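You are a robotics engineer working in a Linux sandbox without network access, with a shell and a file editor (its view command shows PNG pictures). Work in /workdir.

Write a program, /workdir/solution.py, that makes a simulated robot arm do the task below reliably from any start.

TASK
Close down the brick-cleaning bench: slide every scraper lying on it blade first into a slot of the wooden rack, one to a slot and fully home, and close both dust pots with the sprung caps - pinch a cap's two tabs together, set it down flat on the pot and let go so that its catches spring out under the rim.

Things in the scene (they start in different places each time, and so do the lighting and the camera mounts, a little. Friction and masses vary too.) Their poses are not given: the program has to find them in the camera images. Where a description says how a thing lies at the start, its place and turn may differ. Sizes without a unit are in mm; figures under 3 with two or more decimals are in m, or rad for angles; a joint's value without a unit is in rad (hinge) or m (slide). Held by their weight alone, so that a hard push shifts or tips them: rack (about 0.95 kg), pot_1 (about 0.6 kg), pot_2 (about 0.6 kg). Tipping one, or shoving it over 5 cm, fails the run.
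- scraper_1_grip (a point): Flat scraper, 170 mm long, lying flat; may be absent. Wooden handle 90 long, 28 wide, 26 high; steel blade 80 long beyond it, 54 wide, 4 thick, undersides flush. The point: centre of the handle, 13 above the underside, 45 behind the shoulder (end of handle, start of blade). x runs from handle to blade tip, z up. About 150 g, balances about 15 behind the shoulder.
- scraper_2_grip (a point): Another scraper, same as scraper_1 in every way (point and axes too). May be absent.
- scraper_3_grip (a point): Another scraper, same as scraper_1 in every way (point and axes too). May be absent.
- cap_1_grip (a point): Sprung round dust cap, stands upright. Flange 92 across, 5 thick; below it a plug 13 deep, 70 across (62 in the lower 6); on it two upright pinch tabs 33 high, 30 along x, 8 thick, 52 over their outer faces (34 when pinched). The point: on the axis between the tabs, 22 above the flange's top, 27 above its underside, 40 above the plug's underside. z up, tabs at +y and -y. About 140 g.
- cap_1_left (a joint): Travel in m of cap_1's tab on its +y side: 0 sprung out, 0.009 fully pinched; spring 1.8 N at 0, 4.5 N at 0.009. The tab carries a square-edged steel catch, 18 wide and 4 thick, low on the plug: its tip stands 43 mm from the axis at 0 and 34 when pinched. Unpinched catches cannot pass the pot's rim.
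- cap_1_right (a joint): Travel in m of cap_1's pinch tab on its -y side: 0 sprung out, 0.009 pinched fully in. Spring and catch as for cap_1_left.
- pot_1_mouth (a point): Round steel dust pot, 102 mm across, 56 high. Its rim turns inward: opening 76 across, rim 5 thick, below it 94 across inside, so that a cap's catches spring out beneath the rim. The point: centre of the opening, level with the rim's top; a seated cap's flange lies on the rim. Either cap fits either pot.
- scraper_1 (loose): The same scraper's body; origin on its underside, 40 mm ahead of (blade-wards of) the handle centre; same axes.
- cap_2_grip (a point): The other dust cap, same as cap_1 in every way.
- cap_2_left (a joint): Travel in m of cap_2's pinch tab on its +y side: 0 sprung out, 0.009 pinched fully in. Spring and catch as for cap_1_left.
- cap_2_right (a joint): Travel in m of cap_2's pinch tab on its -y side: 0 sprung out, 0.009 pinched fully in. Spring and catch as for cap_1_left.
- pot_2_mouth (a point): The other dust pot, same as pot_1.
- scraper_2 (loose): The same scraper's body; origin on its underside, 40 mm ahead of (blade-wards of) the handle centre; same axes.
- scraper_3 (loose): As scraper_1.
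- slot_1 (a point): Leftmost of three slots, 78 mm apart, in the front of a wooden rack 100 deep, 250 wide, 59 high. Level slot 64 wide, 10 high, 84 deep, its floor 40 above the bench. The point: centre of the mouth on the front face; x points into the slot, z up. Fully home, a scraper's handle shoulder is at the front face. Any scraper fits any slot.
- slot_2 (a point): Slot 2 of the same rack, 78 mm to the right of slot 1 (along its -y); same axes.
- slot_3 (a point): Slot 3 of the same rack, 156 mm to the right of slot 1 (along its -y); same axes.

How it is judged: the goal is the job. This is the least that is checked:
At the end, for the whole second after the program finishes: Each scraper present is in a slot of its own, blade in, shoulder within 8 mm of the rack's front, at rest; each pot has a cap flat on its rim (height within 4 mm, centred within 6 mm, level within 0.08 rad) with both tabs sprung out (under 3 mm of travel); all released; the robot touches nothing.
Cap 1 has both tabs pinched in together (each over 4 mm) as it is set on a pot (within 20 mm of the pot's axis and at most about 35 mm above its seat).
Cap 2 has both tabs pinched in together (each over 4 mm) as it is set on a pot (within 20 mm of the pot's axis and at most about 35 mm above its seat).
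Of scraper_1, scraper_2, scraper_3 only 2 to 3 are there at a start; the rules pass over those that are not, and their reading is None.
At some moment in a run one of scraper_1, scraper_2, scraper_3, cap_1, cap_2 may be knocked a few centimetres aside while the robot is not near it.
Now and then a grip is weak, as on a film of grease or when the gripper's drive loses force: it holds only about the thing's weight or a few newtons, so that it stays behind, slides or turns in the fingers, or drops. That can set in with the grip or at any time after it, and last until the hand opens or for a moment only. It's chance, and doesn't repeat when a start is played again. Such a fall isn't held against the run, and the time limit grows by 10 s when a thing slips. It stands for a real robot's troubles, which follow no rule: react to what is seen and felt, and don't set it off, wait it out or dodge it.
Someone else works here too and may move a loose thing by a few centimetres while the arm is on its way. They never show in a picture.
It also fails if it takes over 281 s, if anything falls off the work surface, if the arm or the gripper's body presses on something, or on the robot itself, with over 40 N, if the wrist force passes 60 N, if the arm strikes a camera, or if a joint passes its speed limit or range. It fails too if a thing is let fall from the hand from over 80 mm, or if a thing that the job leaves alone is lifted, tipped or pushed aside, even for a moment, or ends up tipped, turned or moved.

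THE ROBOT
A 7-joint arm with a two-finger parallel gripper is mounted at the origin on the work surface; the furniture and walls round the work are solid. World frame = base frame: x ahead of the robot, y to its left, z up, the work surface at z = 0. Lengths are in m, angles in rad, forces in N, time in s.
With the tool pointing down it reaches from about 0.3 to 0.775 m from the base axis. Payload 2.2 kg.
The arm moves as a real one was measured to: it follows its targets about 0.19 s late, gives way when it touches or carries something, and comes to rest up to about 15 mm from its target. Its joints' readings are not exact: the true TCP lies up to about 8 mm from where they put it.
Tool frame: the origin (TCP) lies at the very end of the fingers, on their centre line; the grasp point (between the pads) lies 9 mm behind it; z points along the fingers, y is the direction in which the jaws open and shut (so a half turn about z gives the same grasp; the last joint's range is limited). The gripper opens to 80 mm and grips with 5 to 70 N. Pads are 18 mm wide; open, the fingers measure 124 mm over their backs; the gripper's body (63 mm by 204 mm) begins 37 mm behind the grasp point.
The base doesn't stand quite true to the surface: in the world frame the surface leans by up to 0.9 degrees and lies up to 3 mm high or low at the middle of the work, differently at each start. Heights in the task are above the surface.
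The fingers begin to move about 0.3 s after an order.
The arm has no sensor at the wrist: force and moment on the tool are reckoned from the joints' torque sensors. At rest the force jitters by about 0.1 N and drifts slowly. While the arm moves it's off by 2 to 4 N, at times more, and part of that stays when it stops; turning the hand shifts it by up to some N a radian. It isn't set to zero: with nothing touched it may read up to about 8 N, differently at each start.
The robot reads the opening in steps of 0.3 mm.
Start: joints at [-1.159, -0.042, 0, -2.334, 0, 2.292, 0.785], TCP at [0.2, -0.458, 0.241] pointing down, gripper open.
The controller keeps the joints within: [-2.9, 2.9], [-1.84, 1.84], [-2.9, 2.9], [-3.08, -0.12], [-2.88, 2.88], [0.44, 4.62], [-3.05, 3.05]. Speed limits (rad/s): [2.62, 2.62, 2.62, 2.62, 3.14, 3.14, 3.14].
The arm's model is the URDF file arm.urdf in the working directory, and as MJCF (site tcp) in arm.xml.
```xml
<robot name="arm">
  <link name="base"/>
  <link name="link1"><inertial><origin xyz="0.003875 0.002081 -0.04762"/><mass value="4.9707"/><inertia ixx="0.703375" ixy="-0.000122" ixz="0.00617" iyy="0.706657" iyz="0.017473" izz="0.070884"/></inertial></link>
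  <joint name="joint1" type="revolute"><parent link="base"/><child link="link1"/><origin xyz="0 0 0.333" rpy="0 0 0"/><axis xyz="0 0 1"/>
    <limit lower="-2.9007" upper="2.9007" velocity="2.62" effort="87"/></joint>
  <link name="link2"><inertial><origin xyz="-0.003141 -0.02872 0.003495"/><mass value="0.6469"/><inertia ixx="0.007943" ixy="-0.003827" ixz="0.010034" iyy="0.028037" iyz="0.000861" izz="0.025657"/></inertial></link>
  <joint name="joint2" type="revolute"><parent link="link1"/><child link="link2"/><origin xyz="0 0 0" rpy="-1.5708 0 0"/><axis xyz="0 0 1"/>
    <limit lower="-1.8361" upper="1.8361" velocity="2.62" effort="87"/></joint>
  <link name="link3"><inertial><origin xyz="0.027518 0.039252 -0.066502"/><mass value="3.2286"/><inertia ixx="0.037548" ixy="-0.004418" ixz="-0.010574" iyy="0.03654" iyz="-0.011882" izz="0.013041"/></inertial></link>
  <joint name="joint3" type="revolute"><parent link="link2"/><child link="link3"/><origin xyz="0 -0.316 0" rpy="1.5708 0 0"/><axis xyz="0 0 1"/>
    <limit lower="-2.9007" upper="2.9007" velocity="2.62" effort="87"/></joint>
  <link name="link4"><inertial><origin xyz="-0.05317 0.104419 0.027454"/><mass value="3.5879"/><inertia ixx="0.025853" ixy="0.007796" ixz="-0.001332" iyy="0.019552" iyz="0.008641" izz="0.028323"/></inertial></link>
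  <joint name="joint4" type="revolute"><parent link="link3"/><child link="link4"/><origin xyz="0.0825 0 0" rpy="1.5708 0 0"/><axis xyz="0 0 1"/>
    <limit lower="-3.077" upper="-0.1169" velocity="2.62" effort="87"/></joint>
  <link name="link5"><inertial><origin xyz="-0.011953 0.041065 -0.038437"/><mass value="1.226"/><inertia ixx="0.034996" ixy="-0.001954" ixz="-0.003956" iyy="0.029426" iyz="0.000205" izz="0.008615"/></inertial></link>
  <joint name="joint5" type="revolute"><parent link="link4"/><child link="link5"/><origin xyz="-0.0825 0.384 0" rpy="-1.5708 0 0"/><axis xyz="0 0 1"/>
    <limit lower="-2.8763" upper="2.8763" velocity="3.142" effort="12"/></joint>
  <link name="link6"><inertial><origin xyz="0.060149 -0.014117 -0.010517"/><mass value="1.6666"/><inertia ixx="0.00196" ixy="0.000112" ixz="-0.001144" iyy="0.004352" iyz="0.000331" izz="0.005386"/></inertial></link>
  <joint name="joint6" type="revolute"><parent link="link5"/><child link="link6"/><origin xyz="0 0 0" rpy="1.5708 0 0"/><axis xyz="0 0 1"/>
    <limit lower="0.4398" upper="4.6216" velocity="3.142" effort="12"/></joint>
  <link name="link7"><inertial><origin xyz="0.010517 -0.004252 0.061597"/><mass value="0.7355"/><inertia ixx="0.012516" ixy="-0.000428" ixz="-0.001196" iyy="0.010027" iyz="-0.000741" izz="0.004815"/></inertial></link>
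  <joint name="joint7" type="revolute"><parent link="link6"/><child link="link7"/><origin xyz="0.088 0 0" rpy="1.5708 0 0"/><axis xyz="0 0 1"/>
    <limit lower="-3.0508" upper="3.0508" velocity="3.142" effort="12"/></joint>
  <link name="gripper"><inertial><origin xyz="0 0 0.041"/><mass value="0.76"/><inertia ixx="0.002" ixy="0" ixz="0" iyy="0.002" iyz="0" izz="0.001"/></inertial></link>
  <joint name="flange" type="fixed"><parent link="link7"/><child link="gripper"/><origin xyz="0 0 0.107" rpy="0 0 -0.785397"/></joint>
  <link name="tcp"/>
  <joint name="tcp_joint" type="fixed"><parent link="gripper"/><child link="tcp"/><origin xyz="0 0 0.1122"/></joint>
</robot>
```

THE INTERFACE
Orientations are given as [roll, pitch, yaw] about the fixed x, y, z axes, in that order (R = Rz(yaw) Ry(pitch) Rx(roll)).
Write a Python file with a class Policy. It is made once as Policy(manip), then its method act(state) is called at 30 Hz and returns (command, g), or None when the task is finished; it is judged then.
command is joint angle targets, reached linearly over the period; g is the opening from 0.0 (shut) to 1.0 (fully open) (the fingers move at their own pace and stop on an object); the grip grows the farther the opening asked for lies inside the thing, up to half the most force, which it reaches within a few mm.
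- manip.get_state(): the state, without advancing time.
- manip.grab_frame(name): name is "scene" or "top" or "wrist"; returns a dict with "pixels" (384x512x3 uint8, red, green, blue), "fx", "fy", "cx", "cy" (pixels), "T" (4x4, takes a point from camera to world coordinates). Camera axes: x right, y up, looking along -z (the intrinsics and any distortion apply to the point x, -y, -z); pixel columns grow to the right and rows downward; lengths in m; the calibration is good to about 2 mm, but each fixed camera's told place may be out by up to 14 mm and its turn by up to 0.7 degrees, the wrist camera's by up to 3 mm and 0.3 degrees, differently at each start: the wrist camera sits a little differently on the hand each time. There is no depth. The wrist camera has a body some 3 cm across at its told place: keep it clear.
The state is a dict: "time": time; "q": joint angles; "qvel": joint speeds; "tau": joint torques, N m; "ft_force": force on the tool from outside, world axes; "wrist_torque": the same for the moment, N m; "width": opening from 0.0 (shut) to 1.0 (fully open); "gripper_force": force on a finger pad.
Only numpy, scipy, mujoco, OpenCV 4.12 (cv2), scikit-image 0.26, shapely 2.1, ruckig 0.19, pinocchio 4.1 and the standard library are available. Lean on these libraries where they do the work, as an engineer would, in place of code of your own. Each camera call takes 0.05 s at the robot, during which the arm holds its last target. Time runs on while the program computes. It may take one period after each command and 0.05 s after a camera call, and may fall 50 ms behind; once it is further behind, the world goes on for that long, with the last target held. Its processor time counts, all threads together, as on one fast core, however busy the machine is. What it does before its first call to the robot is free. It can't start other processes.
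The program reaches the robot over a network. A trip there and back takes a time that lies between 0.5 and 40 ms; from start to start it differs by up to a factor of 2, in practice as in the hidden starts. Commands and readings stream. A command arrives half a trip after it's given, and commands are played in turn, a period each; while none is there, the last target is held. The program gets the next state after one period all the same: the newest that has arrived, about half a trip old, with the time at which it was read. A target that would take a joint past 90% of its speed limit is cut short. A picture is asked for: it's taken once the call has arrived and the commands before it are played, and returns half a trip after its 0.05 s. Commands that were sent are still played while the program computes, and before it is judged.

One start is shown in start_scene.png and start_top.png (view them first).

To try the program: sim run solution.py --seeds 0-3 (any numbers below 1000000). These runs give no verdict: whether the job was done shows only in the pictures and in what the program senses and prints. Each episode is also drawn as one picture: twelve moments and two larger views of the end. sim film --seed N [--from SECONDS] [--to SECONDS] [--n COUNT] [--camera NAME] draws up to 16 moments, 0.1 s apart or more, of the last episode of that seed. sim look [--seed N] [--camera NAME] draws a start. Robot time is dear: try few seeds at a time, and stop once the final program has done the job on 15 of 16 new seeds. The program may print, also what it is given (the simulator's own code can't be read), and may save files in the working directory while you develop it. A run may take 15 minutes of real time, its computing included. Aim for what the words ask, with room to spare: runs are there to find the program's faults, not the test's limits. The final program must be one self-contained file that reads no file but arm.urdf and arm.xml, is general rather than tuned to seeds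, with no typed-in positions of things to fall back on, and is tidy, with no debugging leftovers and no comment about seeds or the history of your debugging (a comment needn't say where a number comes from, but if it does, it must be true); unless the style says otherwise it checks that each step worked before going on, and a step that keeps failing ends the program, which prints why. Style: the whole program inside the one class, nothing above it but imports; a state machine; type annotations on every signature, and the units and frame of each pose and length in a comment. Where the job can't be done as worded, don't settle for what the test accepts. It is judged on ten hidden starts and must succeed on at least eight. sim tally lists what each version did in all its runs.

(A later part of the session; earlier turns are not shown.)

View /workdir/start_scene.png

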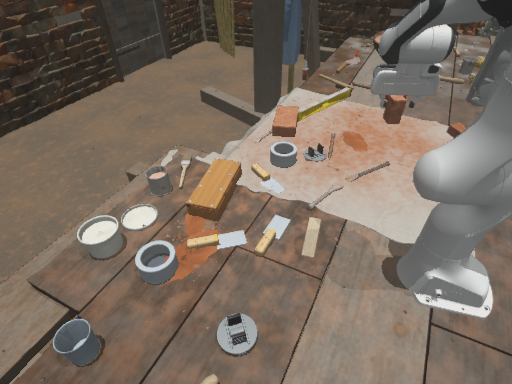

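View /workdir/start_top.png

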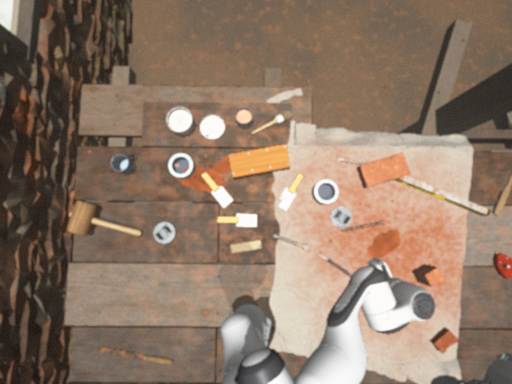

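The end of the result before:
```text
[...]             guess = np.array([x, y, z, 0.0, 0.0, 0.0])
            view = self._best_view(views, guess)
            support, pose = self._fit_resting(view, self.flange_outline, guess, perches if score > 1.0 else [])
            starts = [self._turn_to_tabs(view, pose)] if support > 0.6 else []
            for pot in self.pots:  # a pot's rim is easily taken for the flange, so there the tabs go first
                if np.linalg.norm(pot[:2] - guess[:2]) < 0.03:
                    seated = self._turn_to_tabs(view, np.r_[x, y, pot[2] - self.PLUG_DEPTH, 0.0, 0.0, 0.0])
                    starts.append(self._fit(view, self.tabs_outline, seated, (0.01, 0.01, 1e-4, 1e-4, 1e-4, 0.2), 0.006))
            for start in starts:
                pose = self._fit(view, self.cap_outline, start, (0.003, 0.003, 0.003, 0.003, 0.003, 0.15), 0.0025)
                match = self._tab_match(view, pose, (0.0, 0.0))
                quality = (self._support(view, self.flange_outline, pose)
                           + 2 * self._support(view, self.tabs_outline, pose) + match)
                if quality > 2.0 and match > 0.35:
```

```bash
cd /workdir && cat -n solution.py | sed -n 1,640p
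```

```bash
cd /workdir && cat dev/ed.py; cat dev/wrap.txt; sim tally | tail -40
```

```text
     1	"""Close down the brick-cleaning bench: rack the scrapers, then cap the dust pots."""
     2	from collections import Counter, deque
     3	from itertools import combinations, permutations
     4	from types import SimpleNamespace
     5	from typing import Any, Callable, Generator, Optional, Sequence
     6	
     7	import cv2
     8	import mujoco
     9	import numpy as np
    10	import pinocchio
    11	import ruckig
    12	import shapely
    13	from scipy.optimize import least_squares
    14	
    15	
    16	class Policy:
    17	    """A state machine guided by the wrist camera.
    18	
    19	    Each state is a generator that yields once per control period and returns the next state's name.
    20	
    21	    Units: lengths in m, angles in rad, forces in N, torques in N m, times in s, picture places in px.
    22	    A pose is [x, y, z, roll, pitch, yaw], in the world frame unless a comment names another.
    23	    Frames:
    24	      hand     origin at the TCP, x towards the wrist camera, y along the jaws, z up the fingers
    25	      scraper  origin on the underside at the shoulder, x towards the blade's tip, z up
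    26	      cap      origin at the centre of the plug's underside, tabs at +y and -y, z up
    27	      pot      origin at the centre of the mouth, z up
    28	      rack     origin on the bench below the middle of the front face, x into the slots, z up
    29	    """
    30	
    31	    Steps = Generator[None, None, Any]  # yields once per control period
    32	    View = SimpleNamespace              # a wrist picture with its colour maps, made by _prepare
    33	    Mask = Callable[[np.ndarray, np.ndarray], np.ndarray]  # over a thing's own x and y, m
    34	    Layer = tuple[str, float, Mask, float]  # see _search
    35	
    36	    PERIOD = 1 / 30  # s
    37	    MAX_TRIES = 6    # failures of one step on one thing before the program gives up
    38	
    39	    # The things: lengths in m, each in the thing's own frame.
    40	    BLADE_LENGTH, BLADE_HALF_WIDTH, BLADE_THICKNESS = 0.080, 0.027, 0.004
    41	    HANDLE_LENGTH, HANDLE_HALF_WIDTH, HANDLE_HEIGHT = 0.090, 0.014, 0.026
    42	    FLANGE_RADIUS, PLUG_DEPTH, FLANGE_TOP, TAB_TOP = 0.046, 0.013, 0.018, 0.051
    43	    TAB_HALF_LENGTH, TAB_THICKNESS, TAB_OUTER = 0.015, 0.008, 0.026
    44	    POT_RADIUS, MOUTH_RADIUS, POT_HEIGHT = 0.051, 0.038, 0.056
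    45	    RACK_DEPTH, RACK_HALF_WIDTH, RACK_HEIGHT = 0.100, 0.125, 0.059
    46	    SLOT_Y = (0.078, 0.0, -0.078)
    47	    SLIDE_HEIGHT = 0.043  # of the blade's underside when it is midway between a slot's floor and roof
    48	    SCREWS = np.array([[x, y, 0.060] for x in (0.0147, 0.088) for y in np.linspace(-0.1175, 0.1175, 4)])
    49	
    50	    # The gripper: lengths in m, hand frame.
    51	    FULL_OPENING = 0.080
    52	    OPENING = {"scraper": 0.054, "racked": 0.046, "cap": 0.070}  # enough to clear each, and its neighbours
    53	    BODY_HEIGHT, BODY_HALF_X, BODY_HALF_Y = 0.046, 0.0315, 0.102
    54	    OVERREACH = 0.0025  # how much farther from the base than aimed the hand sets a cap down
    55	    WRIST_LIMIT = 2.95  # rad, the most that joint 7 is turned
    56	
    57	    # The arm's own impedance control and friction, fitted to its response.
    58	    JOINT_STIFFNESS = np.array([40.0, 30.0, 50.0, 25.0, 35.0, 25.0, 10.0])  # N m/rad
    59	    JOINT_DAMPING = np.array([5.7, 6.3, 5.0, 6.0, 3.5, 2.4, 1.3])           # N m s/rad
    60	    JOINT_FRICTION = np.array([0.85, 1.03, 0.7, 0.71, 0.7, 0.73, 0.3])      # N m
    61	    TOOL_STIFFNESS = np.repeat([400.0, 15.0], 3)                            # N/m, N m/rad
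    62	    TOOL_DAMPING = np.repeat([37.0, 2.0], 3)                                # N s/m, N m s/rad
    63	    JOINT_LOW = np.array([-2.85, -1.8, -2.85, -3.03, -2.83, 0.5, -3.02])    # rad
    64	    JOINT_HIGH = np.array([2.85, 1.8, 2.85, -0.17, 2.83, 4.55, 3.02])       # rad
    65	
    66	    # Hand poses (world) from which the wrist camera covers the bench in front of the robot.
    67	    SURVEY_POSES = [np.array([0.47, y, 0.40, 0.0, -0.32, 0.0]) for y in (-0.27, -0.09, 0.09, 0.27)]
    68	    SURVEY_AREA = (np.array([0.57, 0.0]), np.array([0.30, 0.57]))  # centre and half size, m, world xy
    69	    CELL = 0.003  # m, grid of the coarse search
    70	
    71	    def __init__(self, manip: Any) -> None:
    72	        cv2.setNumThreads(1)
    73	        self.manip = manip
    74	        self.model = mujoco.MjModel.from_xml_path("arm.xml")
    75	        self.data = mujoco.MjData(self.model)
    76	        self._build_outlines()
    77	
    78	        self.states: dict[str, Callable[[], Policy.Steps]] = {
    79	            "start": self._start, "survey": self._survey, "choose": self._choose,
    80	            "pick_scraper": self._pick_scraper, "insert": self._insert, "check_rack": self._check_rack,
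    81	            "push_home": self._push_home, "pick_cap": self._pick_cap, "seat_cap": self._seat_cap,
    82	            "check_pot": self._check_pot, "put_down": self._put_down,
    83	        }
    84	        self.machine = self._run()
    85	        self.failures: Counter = Counter()
    86	
    87	        self.sensed: dict = {}                   # the newest robot state
    88	        self.forces: deque = deque(maxlen=16)    # recent tool forces, N, world
    89	        self.plan: deque = deque(maxlen=4)       # recent joint references, rad; the oldest is due now
    90	        self.goal = np.zeros(6)                  # hand pose (world) of the newest joint reference
    91	        self.opening = self.FULL_OPENING         # m, asked of the gripper
    92	        self.trim = np.zeros(7)                  # N m, integral action of the outer loop
    93	        self.nudge = np.zeros(7)                 # extra push on stuck joints, as a share of their friction
    94	        self.mount = np.eye(4)                   # camera -> hand, m
    95	
    96	        self.rack: Optional[np.ndarray] = None   # pose (world)
    97	        self.pots: list[np.ndarray] = []         # poses (world)
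    98	        self.scrapers: list[np.ndarray] = []     # poses (world) of those on the bench
    99	        self.caps: list[np.ndarray] = []         # poses (world) of those not seated
   100	        self.filled: set[int] = set()            # slots that hold a scraper
   101	        self.entered: set[int] = set()           # slots into which a blade has been pushed
   102	        self.scraper_count = 2                   # the most scrapers seen at once, and at least two
   103	        self.closed: set[int] = set()            # pots that have their cap
   104	        self.doubted: list[int] = []             # closed pots that need a closer look
   105	        self.surveys = 0                         # how many have been made
   106	        self.surveyed = False                    # nothing has been handled since the last survey
   107	        self.stale = False                       # the rack or a pot has moved since the last survey
   108	
   109	        self.kind = "scraper"                    # what is being handled: "scraper" or "cap"
   110	        self.place = 0                           # the slot or pot it is meant for
   111	        self.misses = 0                          # tries in a row in which it missed that slot or pot
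   112	        self.thing = np.zeros(6)                 # its pose (world) when last seen at rest
   113	        self.spots: dict[str, np.ndarray] = {}   # by kind, the pose (world) at which one last lay flat on the bench
   114	        self.held: Optional[np.ndarray] = None   # its pose in the hand frame, while it is held
   115	
   116	    def act(self, state: dict) -> Optional[tuple[np.ndarray, float]]:
   117	        """Advance the state machine by one period; return joint targets (rad) and the opening (0 to 1)."""
   118	        self.sensed = state
   119	        self.forces.append(np.array(state["ft_force"]))
   120	        if self.plan:
   121	            self.plan.append(self.plan[-1])
   122	        else:
   123	            self.plan.extend([np.array(state["q"])] * self.plan.maxlen)
   124	            self.goal = self._hand()
   125	        try:
   126	            next(self.machine)
   127	        except StopIteration:
   128	            return None
   129	        return self._servo(), self.opening / self.FULL_OPENING
   130	
   131	    # ------------------------------------------------------------------ state machine
   132	
   133	    def _run(self) -> Steps:
   134	        """Run one state after another until the job is done or a step keeps failing."""
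   135	        name = "start"
   136	        while name in self.states:
   137	            name = yield from self.states[name]()
   138	        if name == "done":
   139	            print(f"Done: {len(self.filled)} scrapers racked and {len(self.closed)} pots closed.")
   140	        elif self.held is not None:
   141	            yield from self._put_down()
   142	
   143	    def _retry(self, reason: str, then: str) -> str:
   144	        """Count a failed step; name the state that recovers from it, or stop if it keeps failing."""
   145	        key = (reason, self.kind, self.place)
   146	        self.failures[key] += 1
   147	        if self.failures[key] >= self.MAX_TRIES:
   148	            print(f"Giving up at {self.sensed['time']:.0f} s: {reason} ({self.MAX_TRIES} times).")
   149	            return "failed"
   150	        print(f"Recovering at {self.sensed['time']:.0f} s: {reason}.")
   151	        return then
   152	
   153	    def _start(self) -> Steps:
   154	        """Read where the camera sits on the hand."""
   155	        yield from self._wait(0.2)
   156	        self.mount = np.linalg.inv(self._matrix(self._hand())) @ self.manip.grab_frame("wrist")["T"]
   157	        return "survey"
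   158	
   159	    def _survey(self) -> Steps:
   160	        """Look the bench over and list what is still to be put away."""
   161	        self.opening = self.FULL_OPENING
   162	        yield from self._rise(0.16)
   163	        views = []
   164	        shift = (0.0, 0.02, -0.05)[self.surveys % 3]  # m, world x: another survey sees other shadows
   165	        self.surveys += 1
   166	        for pose in self.SURVEY_POSES[::1 if self.goal[1] < 0 else -1]:
   167	            yield from self._move(self._compose(np.array([shift, 0, 0, 0, 0, 0]), pose), speed=0.45)
   168	            views.append((yield from self._look()))
   169	        problem = self._read_bench(views)
   170	        if problem:
   171	            return self._retry(problem, "survey")
   172	        self.surveyed, self.stale = True, False
   173	        return "check_rack" if self.filled else "choose"
   174	
   175	    def _choose(self) -> Steps:
   176	        """Take the next thing in turn: scrapers first, as closed pots stand in the gripper's way."""
   177	        yield
   178	        if self.doubted:
   179	            self.kind, self.place = "cap", self.doubted.pop()
   180	            return "check_pot"
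   181	        if not self.scrapers and not self.caps:
   182	            if not self.surveyed:
   183	                return "survey"
   184	            if len(self.filled) < self.scraper_count:
   185	                return self._retry("a scraper was not found", "survey")
   186	            return "done" if len(self.closed) == len(self.pots) else self._retry("a cap was not found", "survey")
   187	        self.surveyed = False
   188	        index, slot, blocked = self._plan_scrapers() if self.scrapers else (0, 0, True)
   189	        if blocked and self.caps:
   190	            self.kind = "cap"
   191	            index, self.place = self._plan_caps()
   192	            self.thing = self.caps.pop(index)
   193	        else:
   194	            self.kind, self.place = "scraper", slot
   195	            self.thing = self.scrapers.pop(index)
   196	        return "pick_" + self.kind
   197	
   198	    def _pick_scraper(self) -> Steps:
   199	        """Grip the scraper's handle with the camera on the blade's side, and lift it."""
   200	        self.opening = self.OPENING["scraper"]
   201	        for height in (0.13, 0.07):  # m, TCP above the scraper's underside
   202	            for _ in range(3):
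   203	                before = self.thing
   204	                yield from self._travel(self._over(self.thing, -0.03, height))
   205	                found = self._locate_scraper((yield from self._look()), self.thing)
   206	                if found is None:
   207	                    return self._retry("the scraper is not where it was seen", "survey")
   208	                self.thing = found
   209	                if self._near(found, before, 0.015, 0.15):
   210	                    break
   211	        grip, height = self._best_grip(self.thing, self._obstacles(self.filled))
   212	        grasp = self._grasp_pose(-grip, height)
   213	        yield from self._move(self._raised(grasp, 0.03))
   214	        if (yield from self._feel(grasp, 0.035, 4.0)):
   215	            yield from self._move(self._raised(self.goal, 0.001))
   216	            if self.goal[2] > grasp[2] - height + self.HANDLE_HEIGHT - 0.002:
   217	                yield from self._rise(self.goal[2] + 0.06)
   218	                return self._retry("the hand met something above the scraper", "pick_scraper")
   219	        if not (yield from self._grip_and_lift(0.080)):
   220	            return self._retry("the scraper was not gripped", "put_down")
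   221	        if abs(self.held[4]) > 0.08 or abs(self.held[5]) > 0.06 or not 0.014 < self.held[0] < 0.037:
   222	            return self._retry("the scraper sits askew in the fingers", "put_down")
   223	        return "insert"
   224	
   225	    def _insert(self) -> Steps:
   226	        """Slide the held scraper into its slot, aiming a little higher or lower after each miss."""
   227	        start = -self.BLADE_LENGTH - 0.014  # m, rack x of the shoulder with the tip clear of the front
   228	        offset = (0.0, 0.0, 0.002, -0.002)[self.misses % 4]  # m, rack z
   229	        # Seen from here, two screw heads show beside the blade.
   230	        look = self._holding(self._compose(self._in_slot(min(self.place, 1), -0.046, 0.068),
   231	                                           np.array([0.0, 0.01, 0.0, 0.0, 0.0, 0.0])))
   232	        yield from self._rise(look[2] - 0.03)
   233	        yield from self._move(look, speed=0.3)
   234	        view = yield from self._look()
   235	        problem = self._check_hold(view)
   236	        if problem:
   237	            return self._retry(problem, "put_down")
   238	        rack = self._fit_rack(view, self.rack, tilt=0.001, needed=1)
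   239	        if rack is None:
   240	            self.stale = True
   241	            return self._retry("the rack is not where it was seen", "put_down")
   242	        self.rack = rack
   243	
   244	        yield from self._move(self._holding(self._in_slot(self.place, start, 0.035)))
   245	        yield from self._move(self._holding(self._in_slot(self.place, start, offset)), speed=0.1)
< truncated lines 246-405 >
...0.0, z, 0.0, 0.0, 0.0]))
   406	        pose[3:5] = np.where(np.abs(pose[3:5]) > 0.06, np.clip(pose[3:5], -0.45, 0.45), 0.0)
   407	        return pose
   408	
   409	    def _grip(self) -> Steps:
   410	        """Shut the fingers on self.thing; return whether they hold it."""
   411	        yield from self._settle(0.001)
   412	        self.opening = 0.0
   413	        yield from self._wait(1.0)
   414	        self.held = self._relative(self._hand(), self.thing)
   415	        self.held[[1, 3]] = 0.0
   416	        return self._gripping()
   417	
   418	    def _grip_and_lift(self, height: float) -> Steps:
   419	        """Grip self.thing and lift its underside to `height` (m, world z); return whether it came along."""
   420	        flat = self.thing[2] < self._bench_height(self.thing) + 0.012 and np.abs(self.thing[3:5]).max() < 0.06
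   421	        if flat or self.kind not in self.spots:
   422	            self.spots[self.kind] = self.thing
   423	        if not (yield from self._grip()):
   424	            self.held = None
   425	            return False
   426	        yield from self._move(self._raised(self.goal, 0.02), speed=0.1)
   427	        if self._check_hold((yield from self._look()), slack=2.5):
   428	            return False
   429	        yield from self._rise(height - self.held[2])
   430	        return True
   431	
   432	    def _check_hold(self, view: View, slack: float = 1.0) -> str:
   433	        """Measure self.held anew and mask the thing in `view`; say what is wrong with the grip, if anything."""
   434	        if not self._gripping():
   435	            return "the grip has failed"
   436	        found = self._locate_held(view)
   437	        if found is None:
   438	            return "the thing has slipped in the fingers"
   439	        change, self.held = np.abs(found - self.held), found
   440	        if change[:3].max() > 0.002 * slack or change[4] > 0.04 * slack:
   441	            return "the thing has slipped in the fingers"
   442	        outline = self.blade_outline if self.kind == "scraper" else self.flange_outline
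   443	        pose = self._compose(view.hand, found)
   444	        self._hide(view, self._transform(pose, outline[:, [0, 1, 5]]), 7)
   445	        return ""
   446	
   447	    def _blade_covered(self, view: View) -> bool:
   448	        """Whether `view` shows the rack's wooden top, not steel, where the blade passes its front edge."""
   449	        strip = np.mgrid[0.0025:0.0085:4j, -0.015:0.015:7j, 0:0:1j].reshape(3, -1).T  # m, rack frame
   450	        strip += [0.0, self.SLOT_Y[self.place], self.RACK_HEIGHT]
   451	        pixels = self._project(view, self._transform(self.rack, strip))
   452	        pixels[:, 1] = np.clip(pixels[:, 1], 0.0, 12.0)
   453	        return bool(self._sample(view.saturation, pixels[None]).mean() > 0.3)
   454	
   455	    def _slide_home(self, x: float, offset: float) -> Steps:
   456	        """Slide the held scraper in to rack `x`, `offset` above mid-slot (m), and let go."""
   457	        yield from self._feel(self._holding(self._in_slot(self.place, x, offset)), 0.035, 3.0)
   458	        yield from self._release(self.OPENING["racked"])
   459	
   460	    def _release(self, opening: float) -> Steps:
   461	        """Open the fingers to `opening` (m)."""
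   462	        self.opening = opening
   463	        yield from self._wait(0.9)
   464	        self.held = None
   465	
   466	    def _holding(self, pose: np.ndarray) -> np.ndarray:
   467	        """The hand pose (world) that puts the held thing at `pose` (world)."""
   468	        return self._vector(self._matrix(pose) @ np.linalg.inv(self._matrix(self.held)))
   469	
   470	    def _in_slot(self, slot: int, x: float, z: float) -> np.ndarray:
   471	        """Scraper pose (world) in line with a slot: shoulder at rack `x`, `z` above the sliding height (m)."""
   472	        return self._compose(self.rack, np.array([x, self.SLOT_Y[slot], self.SLIDE_HEIGHT + z, 0, 0, 0]))
   473	
   474	    def _on_pot(self, pot: int, back: float, z: float) -> np.ndarray:
   475	        """Level cap pose (world) `z` above a pot's mouth and `back` towards the robot (m)."""
   476	        mouth = self.pots[pot]
   477	        return self._over(np.r_[mouth[:5], np.arctan2(mouth[1], mouth[0])], -back, z)
   478	
   479	    def _seated(self, view: View, cap: np.ndarray) -> bool:
   480	        """Whether `cap` (pose, world) lies flat and centred on the chosen pot with its tabs sprung out."""
   481	        error = cap[:3] - self._on_pot(self.place, 0.0, -self.PLUG_DEPTH)[:3]
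   482	        return bool(np.linalg.norm(error[:2]) < 0.005 and abs(error[2]) < 0.004
   483	                    and np.abs(cap[3:5]).max() < 0.05 and self._tab_travel(view, cap) < 0.0025)
   484	
   485	    # ------------------------------------------------------------------ planning
   486	
   487	    def _footprint(self, pose: np.ndarray, x0: float, x1: float, half_y: float) -> shapely.Polygon:
   488	        """Plan view (m, world xy) of a rectangle given in the frame of `pose`."""
   489	        corners = np.array([[x0, -half_y, 0], [x1, -half_y, 0], [x1, half_y, 0], [x0, half_y, 0]])
   490	        return shapely.Polygon(self._transform(pose, corners)[:, :2])
   491	
   492	    def _obstacles(self, filled: set[int]) -> list[tuple[shapely.Polygon, float]]:
   493	        """Tall things as (plan view in world xy, height above the bench), m, given the `filled` slots."""
   494	        things = [(self._footprint(self.rack, 0.0, self.RACK_DEPTH, self.RACK_HALF_WIDTH), self.RACK_HEIGHT)]
   495	        for slot in filled:
   496	            for x, top in ((-self.HANDLE_LENGTH / 2, 0.066), (-self.HANDLE_LENGTH, 0.063)):  # the handle droops
   497	                things.append((self._footprint(self._in_slot(slot, 0.0, 0.0), x, 0.0, 0.018), top))
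   498	        for index, pot in enumerate(self.pots):
   499	            extra = self.TAB_TOP - self.PLUG_DEPTH if index in self.closed else 0.0
   500	            things.append((shapely.Point(pot[:2]).buffer(self.POT_RADIUS), self.POT_HEIGHT + extra))
   501	        for cap in self.caps:
   502	            things.append((self._footprint(cap, -0.015, 0.015, self.TAB_OUTER), self.TAB_TOP))
   503	        return things
   504	
   505	    def _best_grip(self, scraper: np.ndarray,
   506	                   obstacles: list[tuple[shapely.Polygon, float]]) -> tuple[float, float]:
   507	        """TCP distance behind the shoulder and above the underside (m) at which the body clears `obstacles`."""
   508	        perch = scraper[2] - self._bench_height(scraper)  # m
   509	        perch *= perch > 0.012
   510	        options = []
   511	        for grip in (0.021, 0.031):
   512	            body = self._footprint(scraper, -grip - self.BODY_HALF_X, -grip + self.BODY_HALF_X, self.BODY_HALF_Y)
   513	            tops = [top for shape, top in obstacles if shape.distance(body) < 0.005]
   514	            height = max([0.008] + [top + 0.003 - self.BODY_HEIGHT - perch for top in tops])
   515	            options.append((height + 0.2 * grip, grip, min(height, 0.021)))
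   516	        return min(options)[1:]
   517	
   518	    def _plan_scrapers(self) -> tuple[int, int, bool]:
   519	        """The scraper and slot to do next so that the rest stay graspable, and whether a cap is in the way."""
   520	        free = [slot for slot in range(len(self.SLOT_Y)) if slot not in self.filled]
   521	        lanes = {slot: self._footprint(self._in_slot(slot, 0.0, 0.0), -0.19, -0.005, 0.04) for slot in free}
   522	        by_cap = {slot: any(lanes[slot].distance(shapely.Point(cap[:2])) < 0.025 for cap in self.caps)
   523	                  for slot in free}
   524	        by_pot = {slot: any(lanes[slot].distance(shapely.Point(pot[:2])) < self.POT_RADIUS for pot in self.pots)
   525	                  for slot in free}
   526	        heights = {(index, frozenset(done)): self._best_grip(scraper, self._obstacles(self.filled | set(done)))[1]
   527	                   for index, scraper in enumerate(self.scrapers)
   528	                   for count in range(len(self.scrapers)) for done in combinations(free, count)}
   529	        plans = []
   530	        for slots in permutations(free, len(self.scrapers)):
   531	            for order in permutations(range(len(self.scrapers))):
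   532	                cost = 0.0
   533	                for turn, (index, slot) in enumerate(zip(order, slots)):
   534	                    way = lanes[slot].distance(shapely.Point(self.scrapers[index][:2]))
   535	                    cost += (heights[index, frozenset(slots[:turn])] / 0.01) ** 3 + way
   536	                    cost += 3 * by_cap[slot] + 3 * by_pot[slot]
   537	                plans.append((cost, order[0], slots[0]))
   538	        _, index, slot = min(plans)
   539	        return index, slot, by_cap[slot]
   540	
   541	    def _plan_caps(self) -> tuple[int, int]:
   542	        """The cap and pot to do next, paired so that the caps are carried the shortest way."""
   543	        open_pots = [pot for pot in range(len(self.pots)) if pot not in self.closed]
   544	        pairing = min(permutations(open_pots), key=lambda pots: sum(
   545	            np.linalg.norm(cap[:2] - self.pots[pot][:2]) for cap, pot in zip(self.caps, pots)))
   546	        index = min(range(len(self.caps)), key=lambda i: np.linalg.norm(self.caps[i][:2] - self.goal[:2]))
   547	        return index, pairing[index]
   548	
   549	    def _clear_height(self, target: np.ndarray) -> float:
   550	        """World z (m) at which a carried thing's underside clears all on the way to hand pose `target`."""
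   551	        way = shapely.MultiPoint([self.goal[:2], target[:2]]).convex_hull
   552	        reach = 0.055 if self.kind == "cap" else 0.125
   553	        tops = [top for shape, top in self._obstacles(self.filled) if shape.distance(way) < reach]
   554	        return self._bench_height(target) + max(tops + [self.HANDLE_HEIGHT]) + 0.012
   555	
   556	    def _bench_height(self, pose: np.ndarray) -> float:
   557	        """World z (m) of the bench below `pose`: the plane on which the rack stands."""
   558	        normal = self._matrix(self.rack)[:3, 2]
   559	        return float(self.rack[2] - normal[:2] @ (pose[:2] - self.rack[:2]) / normal[2])
   560	
   561	    # ------------------------------------------------------------------ poses
   562	
   563	    @staticmethod
   564	    def _matrix(pose: np.ndarray) -> np.ndarray:
   565	        """The 4x4 transform (m) of a pose."""
   566	        matrix = np.eye(4)
   567	        matrix[:3, :3] = pinocchio.rpy.rpyToMatrix(*map(float, pose[3:]))
   568	        matrix[:3, 3] = pose[:3]
   569	        return matrix
   570	
   571	    @staticmethod
   572	    def _vector(matrix: np.ndarray) -> np.ndarray:
   573	        """The pose of a 4x4 transform (m)."""
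   574	        return np.r_[matrix[:3, 3], pinocchio.rpy.matrixToRpy(matrix[:3, :3].copy())]
   575	
   576	    @staticmethod
   577	    def _wrap(angle: float) -> float:
   578	        """The same angle (rad) between -pi and pi."""
   579	        return (angle + np.pi) % (2 * np.pi) - np.pi
   580	
   581	    @staticmethod
   582	    def _raised(pose: np.ndarray, dz: float) -> np.ndarray:
   583	        """`pose` (world) moved up by `dz` (m)."""
   584	        return pose + [0.0, 0.0, dz, 0.0, 0.0, 0.0]
   585	
   586	    def _compose(self, frame: np.ndarray, pose: np.ndarray) -> np.ndarray:
   587	        """`pose`, given in `frame`, expressed in the frame that `frame` is given in."""
   588	        return self._vector(self._matrix(frame) @ self._matrix(pose))
   589	
   590	    def _relative(self, frame: np.ndarray, pose: np.ndarray) -> np.ndarray:
   591	        """`pose` (world) expressed in `frame` (world)."""
   592	        return self._vector(np.linalg.inv(self._matrix(frame)) @ self._matrix(pose))
   593	
   594	    def _transform(self, frame: np.ndarray, points: np.ndarray) -> np.ndarray:
   595	        """`points` (n x 3, m), given in `frame`, expressed in the frame that `frame` is given in."""
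   596	        matrix = self._matrix(frame)
   597	        return points @ matrix[:3, :3].T + matrix[:3, 3]
   598	
   599	    def _over(self, pose: np.ndarray, x: float, height: float) -> np.ndarray:
   600	        """The level pose (world) `height` above the point `x` along the x axis of `pose` (m)."""
   601	        point = self._transform(pose, np.array([x, 0.0, 0.0]))
   602	        return np.r_[point[:2], point[2] + height, 0.0, 0.0, pose[5]]
   603	
   604	    def _near(self, a: np.ndarray, b: np.ndarray, distance: float, turn: float) -> bool:
   605	        """Whether two poses (world) agree within `distance` (m) and `turn` (rad of yaw)."""
   606	        return bool(np.linalg.norm(a[:3] - b[:3]) < distance and abs(self._wrap(a[5] - b[5])) < turn)
   607	
   608	    def _yaw_within_reach(self, pose: np.ndarray, margin: float = 0.0) -> float:
   609	        """The hand yaw (rad, world) nearest to that of `pose` that leaves joint 7 `margin` inside its limit."""
   610	        middle = np.arctan2(pose[1], pose[0]) + np.pi / 4
   611	        limit = self.WRIST_LIMIT - margin
   612	        return float(middle + np.clip(self._wrap(pose[5] - middle), -limit, limit))
   613	
   614	    # ------------------------------------------------------------------ arm
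   615	
   616	    def _kinematics(self, q: np.ndarray) -> tuple[np.ndarray, np.ndarray]:
   617	        """The hand's transform (4x4, m, world) and Jacobian (6x7, world) at joint angles `q` (rad)."""
   618	        self.data.qpos[:] = q
   619	        mujoco.mj_kinematics(self.model, self.data)
   620	        mujoco.mj_comPos(self.model, self.data)
   621	        site = self.data.site("tcp")
   622	        matrix, jacobian = np.eye(4), np.zeros((6, 7))
   623	        matrix[:3, :3] = site.xmat.reshape(3, 3) * [1.0, -1.0, -1.0]
   624	        matrix[:3, 3] = site.xpos
   625	        mujoco.mj_jacSite(self.model, self.data, jacobian[:3], jacobian[3:], site.id)
   626	        return matrix, jacobian
   627	
   628	    def _hand(self) -> np.ndarray:
   629	        """The hand's pose (world) by the joint readings, its yaw on the same turn as the goal's."""
   630	        pose = self._vector(self._kinematics(self.sensed["q"])[0])
   631	        pose[5] = self.goal[5] + self._wrap(pose[5] - self.goal[5])
   632	        return pose
   633	
   634	    def _aim(self, pose: np.ndarray) -> None:
   635	        """Make hand pose `pose` (world) this period's reference; joint 3 stays still."""
   636	        target, q, free = self._matrix(pose), self.plan[-1].copy(), [0, 1, 3, 4, 5, 6]
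   637	        for _ in range(4):
   638	            matrix, jacobian = self._kinematics(q)
   639	            turn = pinocchio.log3(target[:3, :3] @ matrix[:3, :3].T)
   640	            error, part = np.r_[target[:3, 3] - matrix[:3, 3], turn], jacobian[:, free]
```

```text
s=open('/workdir/solution.py').read()
def rep(a,b,n=1):
    global s
    assert s.count(a)==n,(a,s.count(a)); s=s.replace(a,b); open('/workdir/solution.py','w').write(s)


import pickle as _pk, time as _tm
_Base = Policy
class Policy(_Base):
    def __init__(s, manip):
        class M:
            def grab_frame(_, n):
                f = manip.grab_frame(n); s.frames.append(dict(f, st=s.sensed, state=s.cur, held=s.held, thing=s.thing, rack=s.rack, pots=list(s.pots), place=s.place, kind=s.kind)); return f
        s.frames=[]; s.log=[]; s.cur=''; s.ev=[]
        np.set_printoptions(precision=1,suppress=True,linewidth=200)
        super().__init__(M())
        for k,f in list(s.states.items()):
            def w(k=k,f=f):
                s.cur=k; s.say('==',k,s.place); return f()
            s.states[k]=w
    def say(s,*a): s.ev.append(f"{s.sensed['time']:.1f} f{len(s.frames)-1} "+' '.join(str(x*1e3 if isinstance(x,np.ndarray) else x) for x in a))
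    def _retry(s,r,t): s.say('RETRY',r); return super()._retry(r,t)
    def _feel(s,t,v,f):
        r = yield from super()._feel(t,v,f); s.say('  feel',r,(s._hand()-t)[:3],np.round(s.forces[-1]-s.forces[0],1).tolist()); return r
    def _locate_held(s,v): r=super()._locate_held(v); s.say('  held',r,round(s._width()*1e3,1)); return r
    def _locate_scraper(s,v,g): r=super()._locate_scraper(v,g); s.say('  scr',r); return r
    def _locate_cap(s,v,g): r=super()._locate_cap(v,g); s.say('  cap',r, r is not None and s._tab_travel(v,r)); return r
    def _locate_pot(s,v,g): r=super()._locate_pot(v,g); s.say('  pot',r); return r
    def _fit_rack(s,*a,**k): r=super()._fit_rack(*a,**k); s.say('  rack',r,len(s._screw_heads(a[0]))); return r
    def _locate_racked(s,v,k): r=super()._locate_racked(v,k); s.say('  racked',k,None if r is None else s._relative(s.rack,r)); return r
    def _read_bench(s,v): r=super()._read_bench(v); s.say('  bench',len(s.scrapers),len(s.caps),s.filled,s.closed); return r
    def dump(s):
        _pk.dump((s.log,s.frames,s.ev),open(s.fn,'wb')); open(s.fn[:-3]+'txt','w').write('\n'.join(s.ev)+'\n')
    def act(s,st):
        if not s.log: s.fn=f'data/run_{int(_tm.time())%10**5}_{int(abs(st["ft_force"][0])*1e7)%1000:03d}.pkl'; print(s.fn); s.nd=0
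        try: r=super().act(st)
        except Exception: s.dump(); raise
        s.log.append((st,s.goal.copy(),s._hand(),s.trim.copy(),s.cur))
        if r is None or (st['time']>270 and not s.nd): s.nd=1; s.dump()
        return r
    def _blade_covered(s,v): r=super()._blade_covered(v); s.say('  covered',r,np.array([v.saturation[k,150:230].mean() for k in (0,6,12,18,24,30)])/100); return r
    def _seated(s,v,c): r=super()._seated(v,c); s.say('  seated',r,s._relative(s._on_pot(s.place,0,-.013),c)); return r
    MAX_TRIES=4
version 1, dev/probe.py: 1 runs, on seeds 1; peak wrist force 1 N, highest fall 0 mm, largest shift of a thing to be left alone 0 mm
version 2, dev/p2.py: 1 runs, on seeds 1; peak wrist force 5 N, highest fall 1 mm, largest shift of a thing to be left alone 0 mm
version 3, dev/p3.py: 10 runs, on seeds 2-11; peak wrist force 2 N, highest fall 0 mm, largest shift of a thing to be left alone 0 mm
version 4, dev/dbg.py: 2 runs, on seeds 1-2; peak wrist force 12 N, highest fall 6 mm, largest shift of a thing to be left alone 0 mm
version 5, dev/dbg.py: 2 runs, on seeds 3-4; peak wrist force 11 N, highest fall 1 mm, largest shift of a thing to be left alone 0 mm
version 6, dev/dbg.py: 2 runs, on seeds 4-5; peak wrist force 12 N, highest fall 1 mm, largest shift of a thing to be left alone 0 mm
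version 7, dev/dbg.py: 4 runs, on seeds 6-9; peak wrist force 11 N, highest fall 19 mm, largest shift of a thing to be left alone 0 mm
version 8, dev/dbg.py: 2 runs, on seeds 10-11; peak wrist force 10 N, highest fall 31 mm, largest shift of a thing to be left alone 0 mm
version 9, dev/dbg.py: 4 runs, on seeds 12-15; peak wrist force 13 N, highest fall 1 mm, largest shift of a thing to be left alone 0 mm
The program as it stands hasn't run.
```

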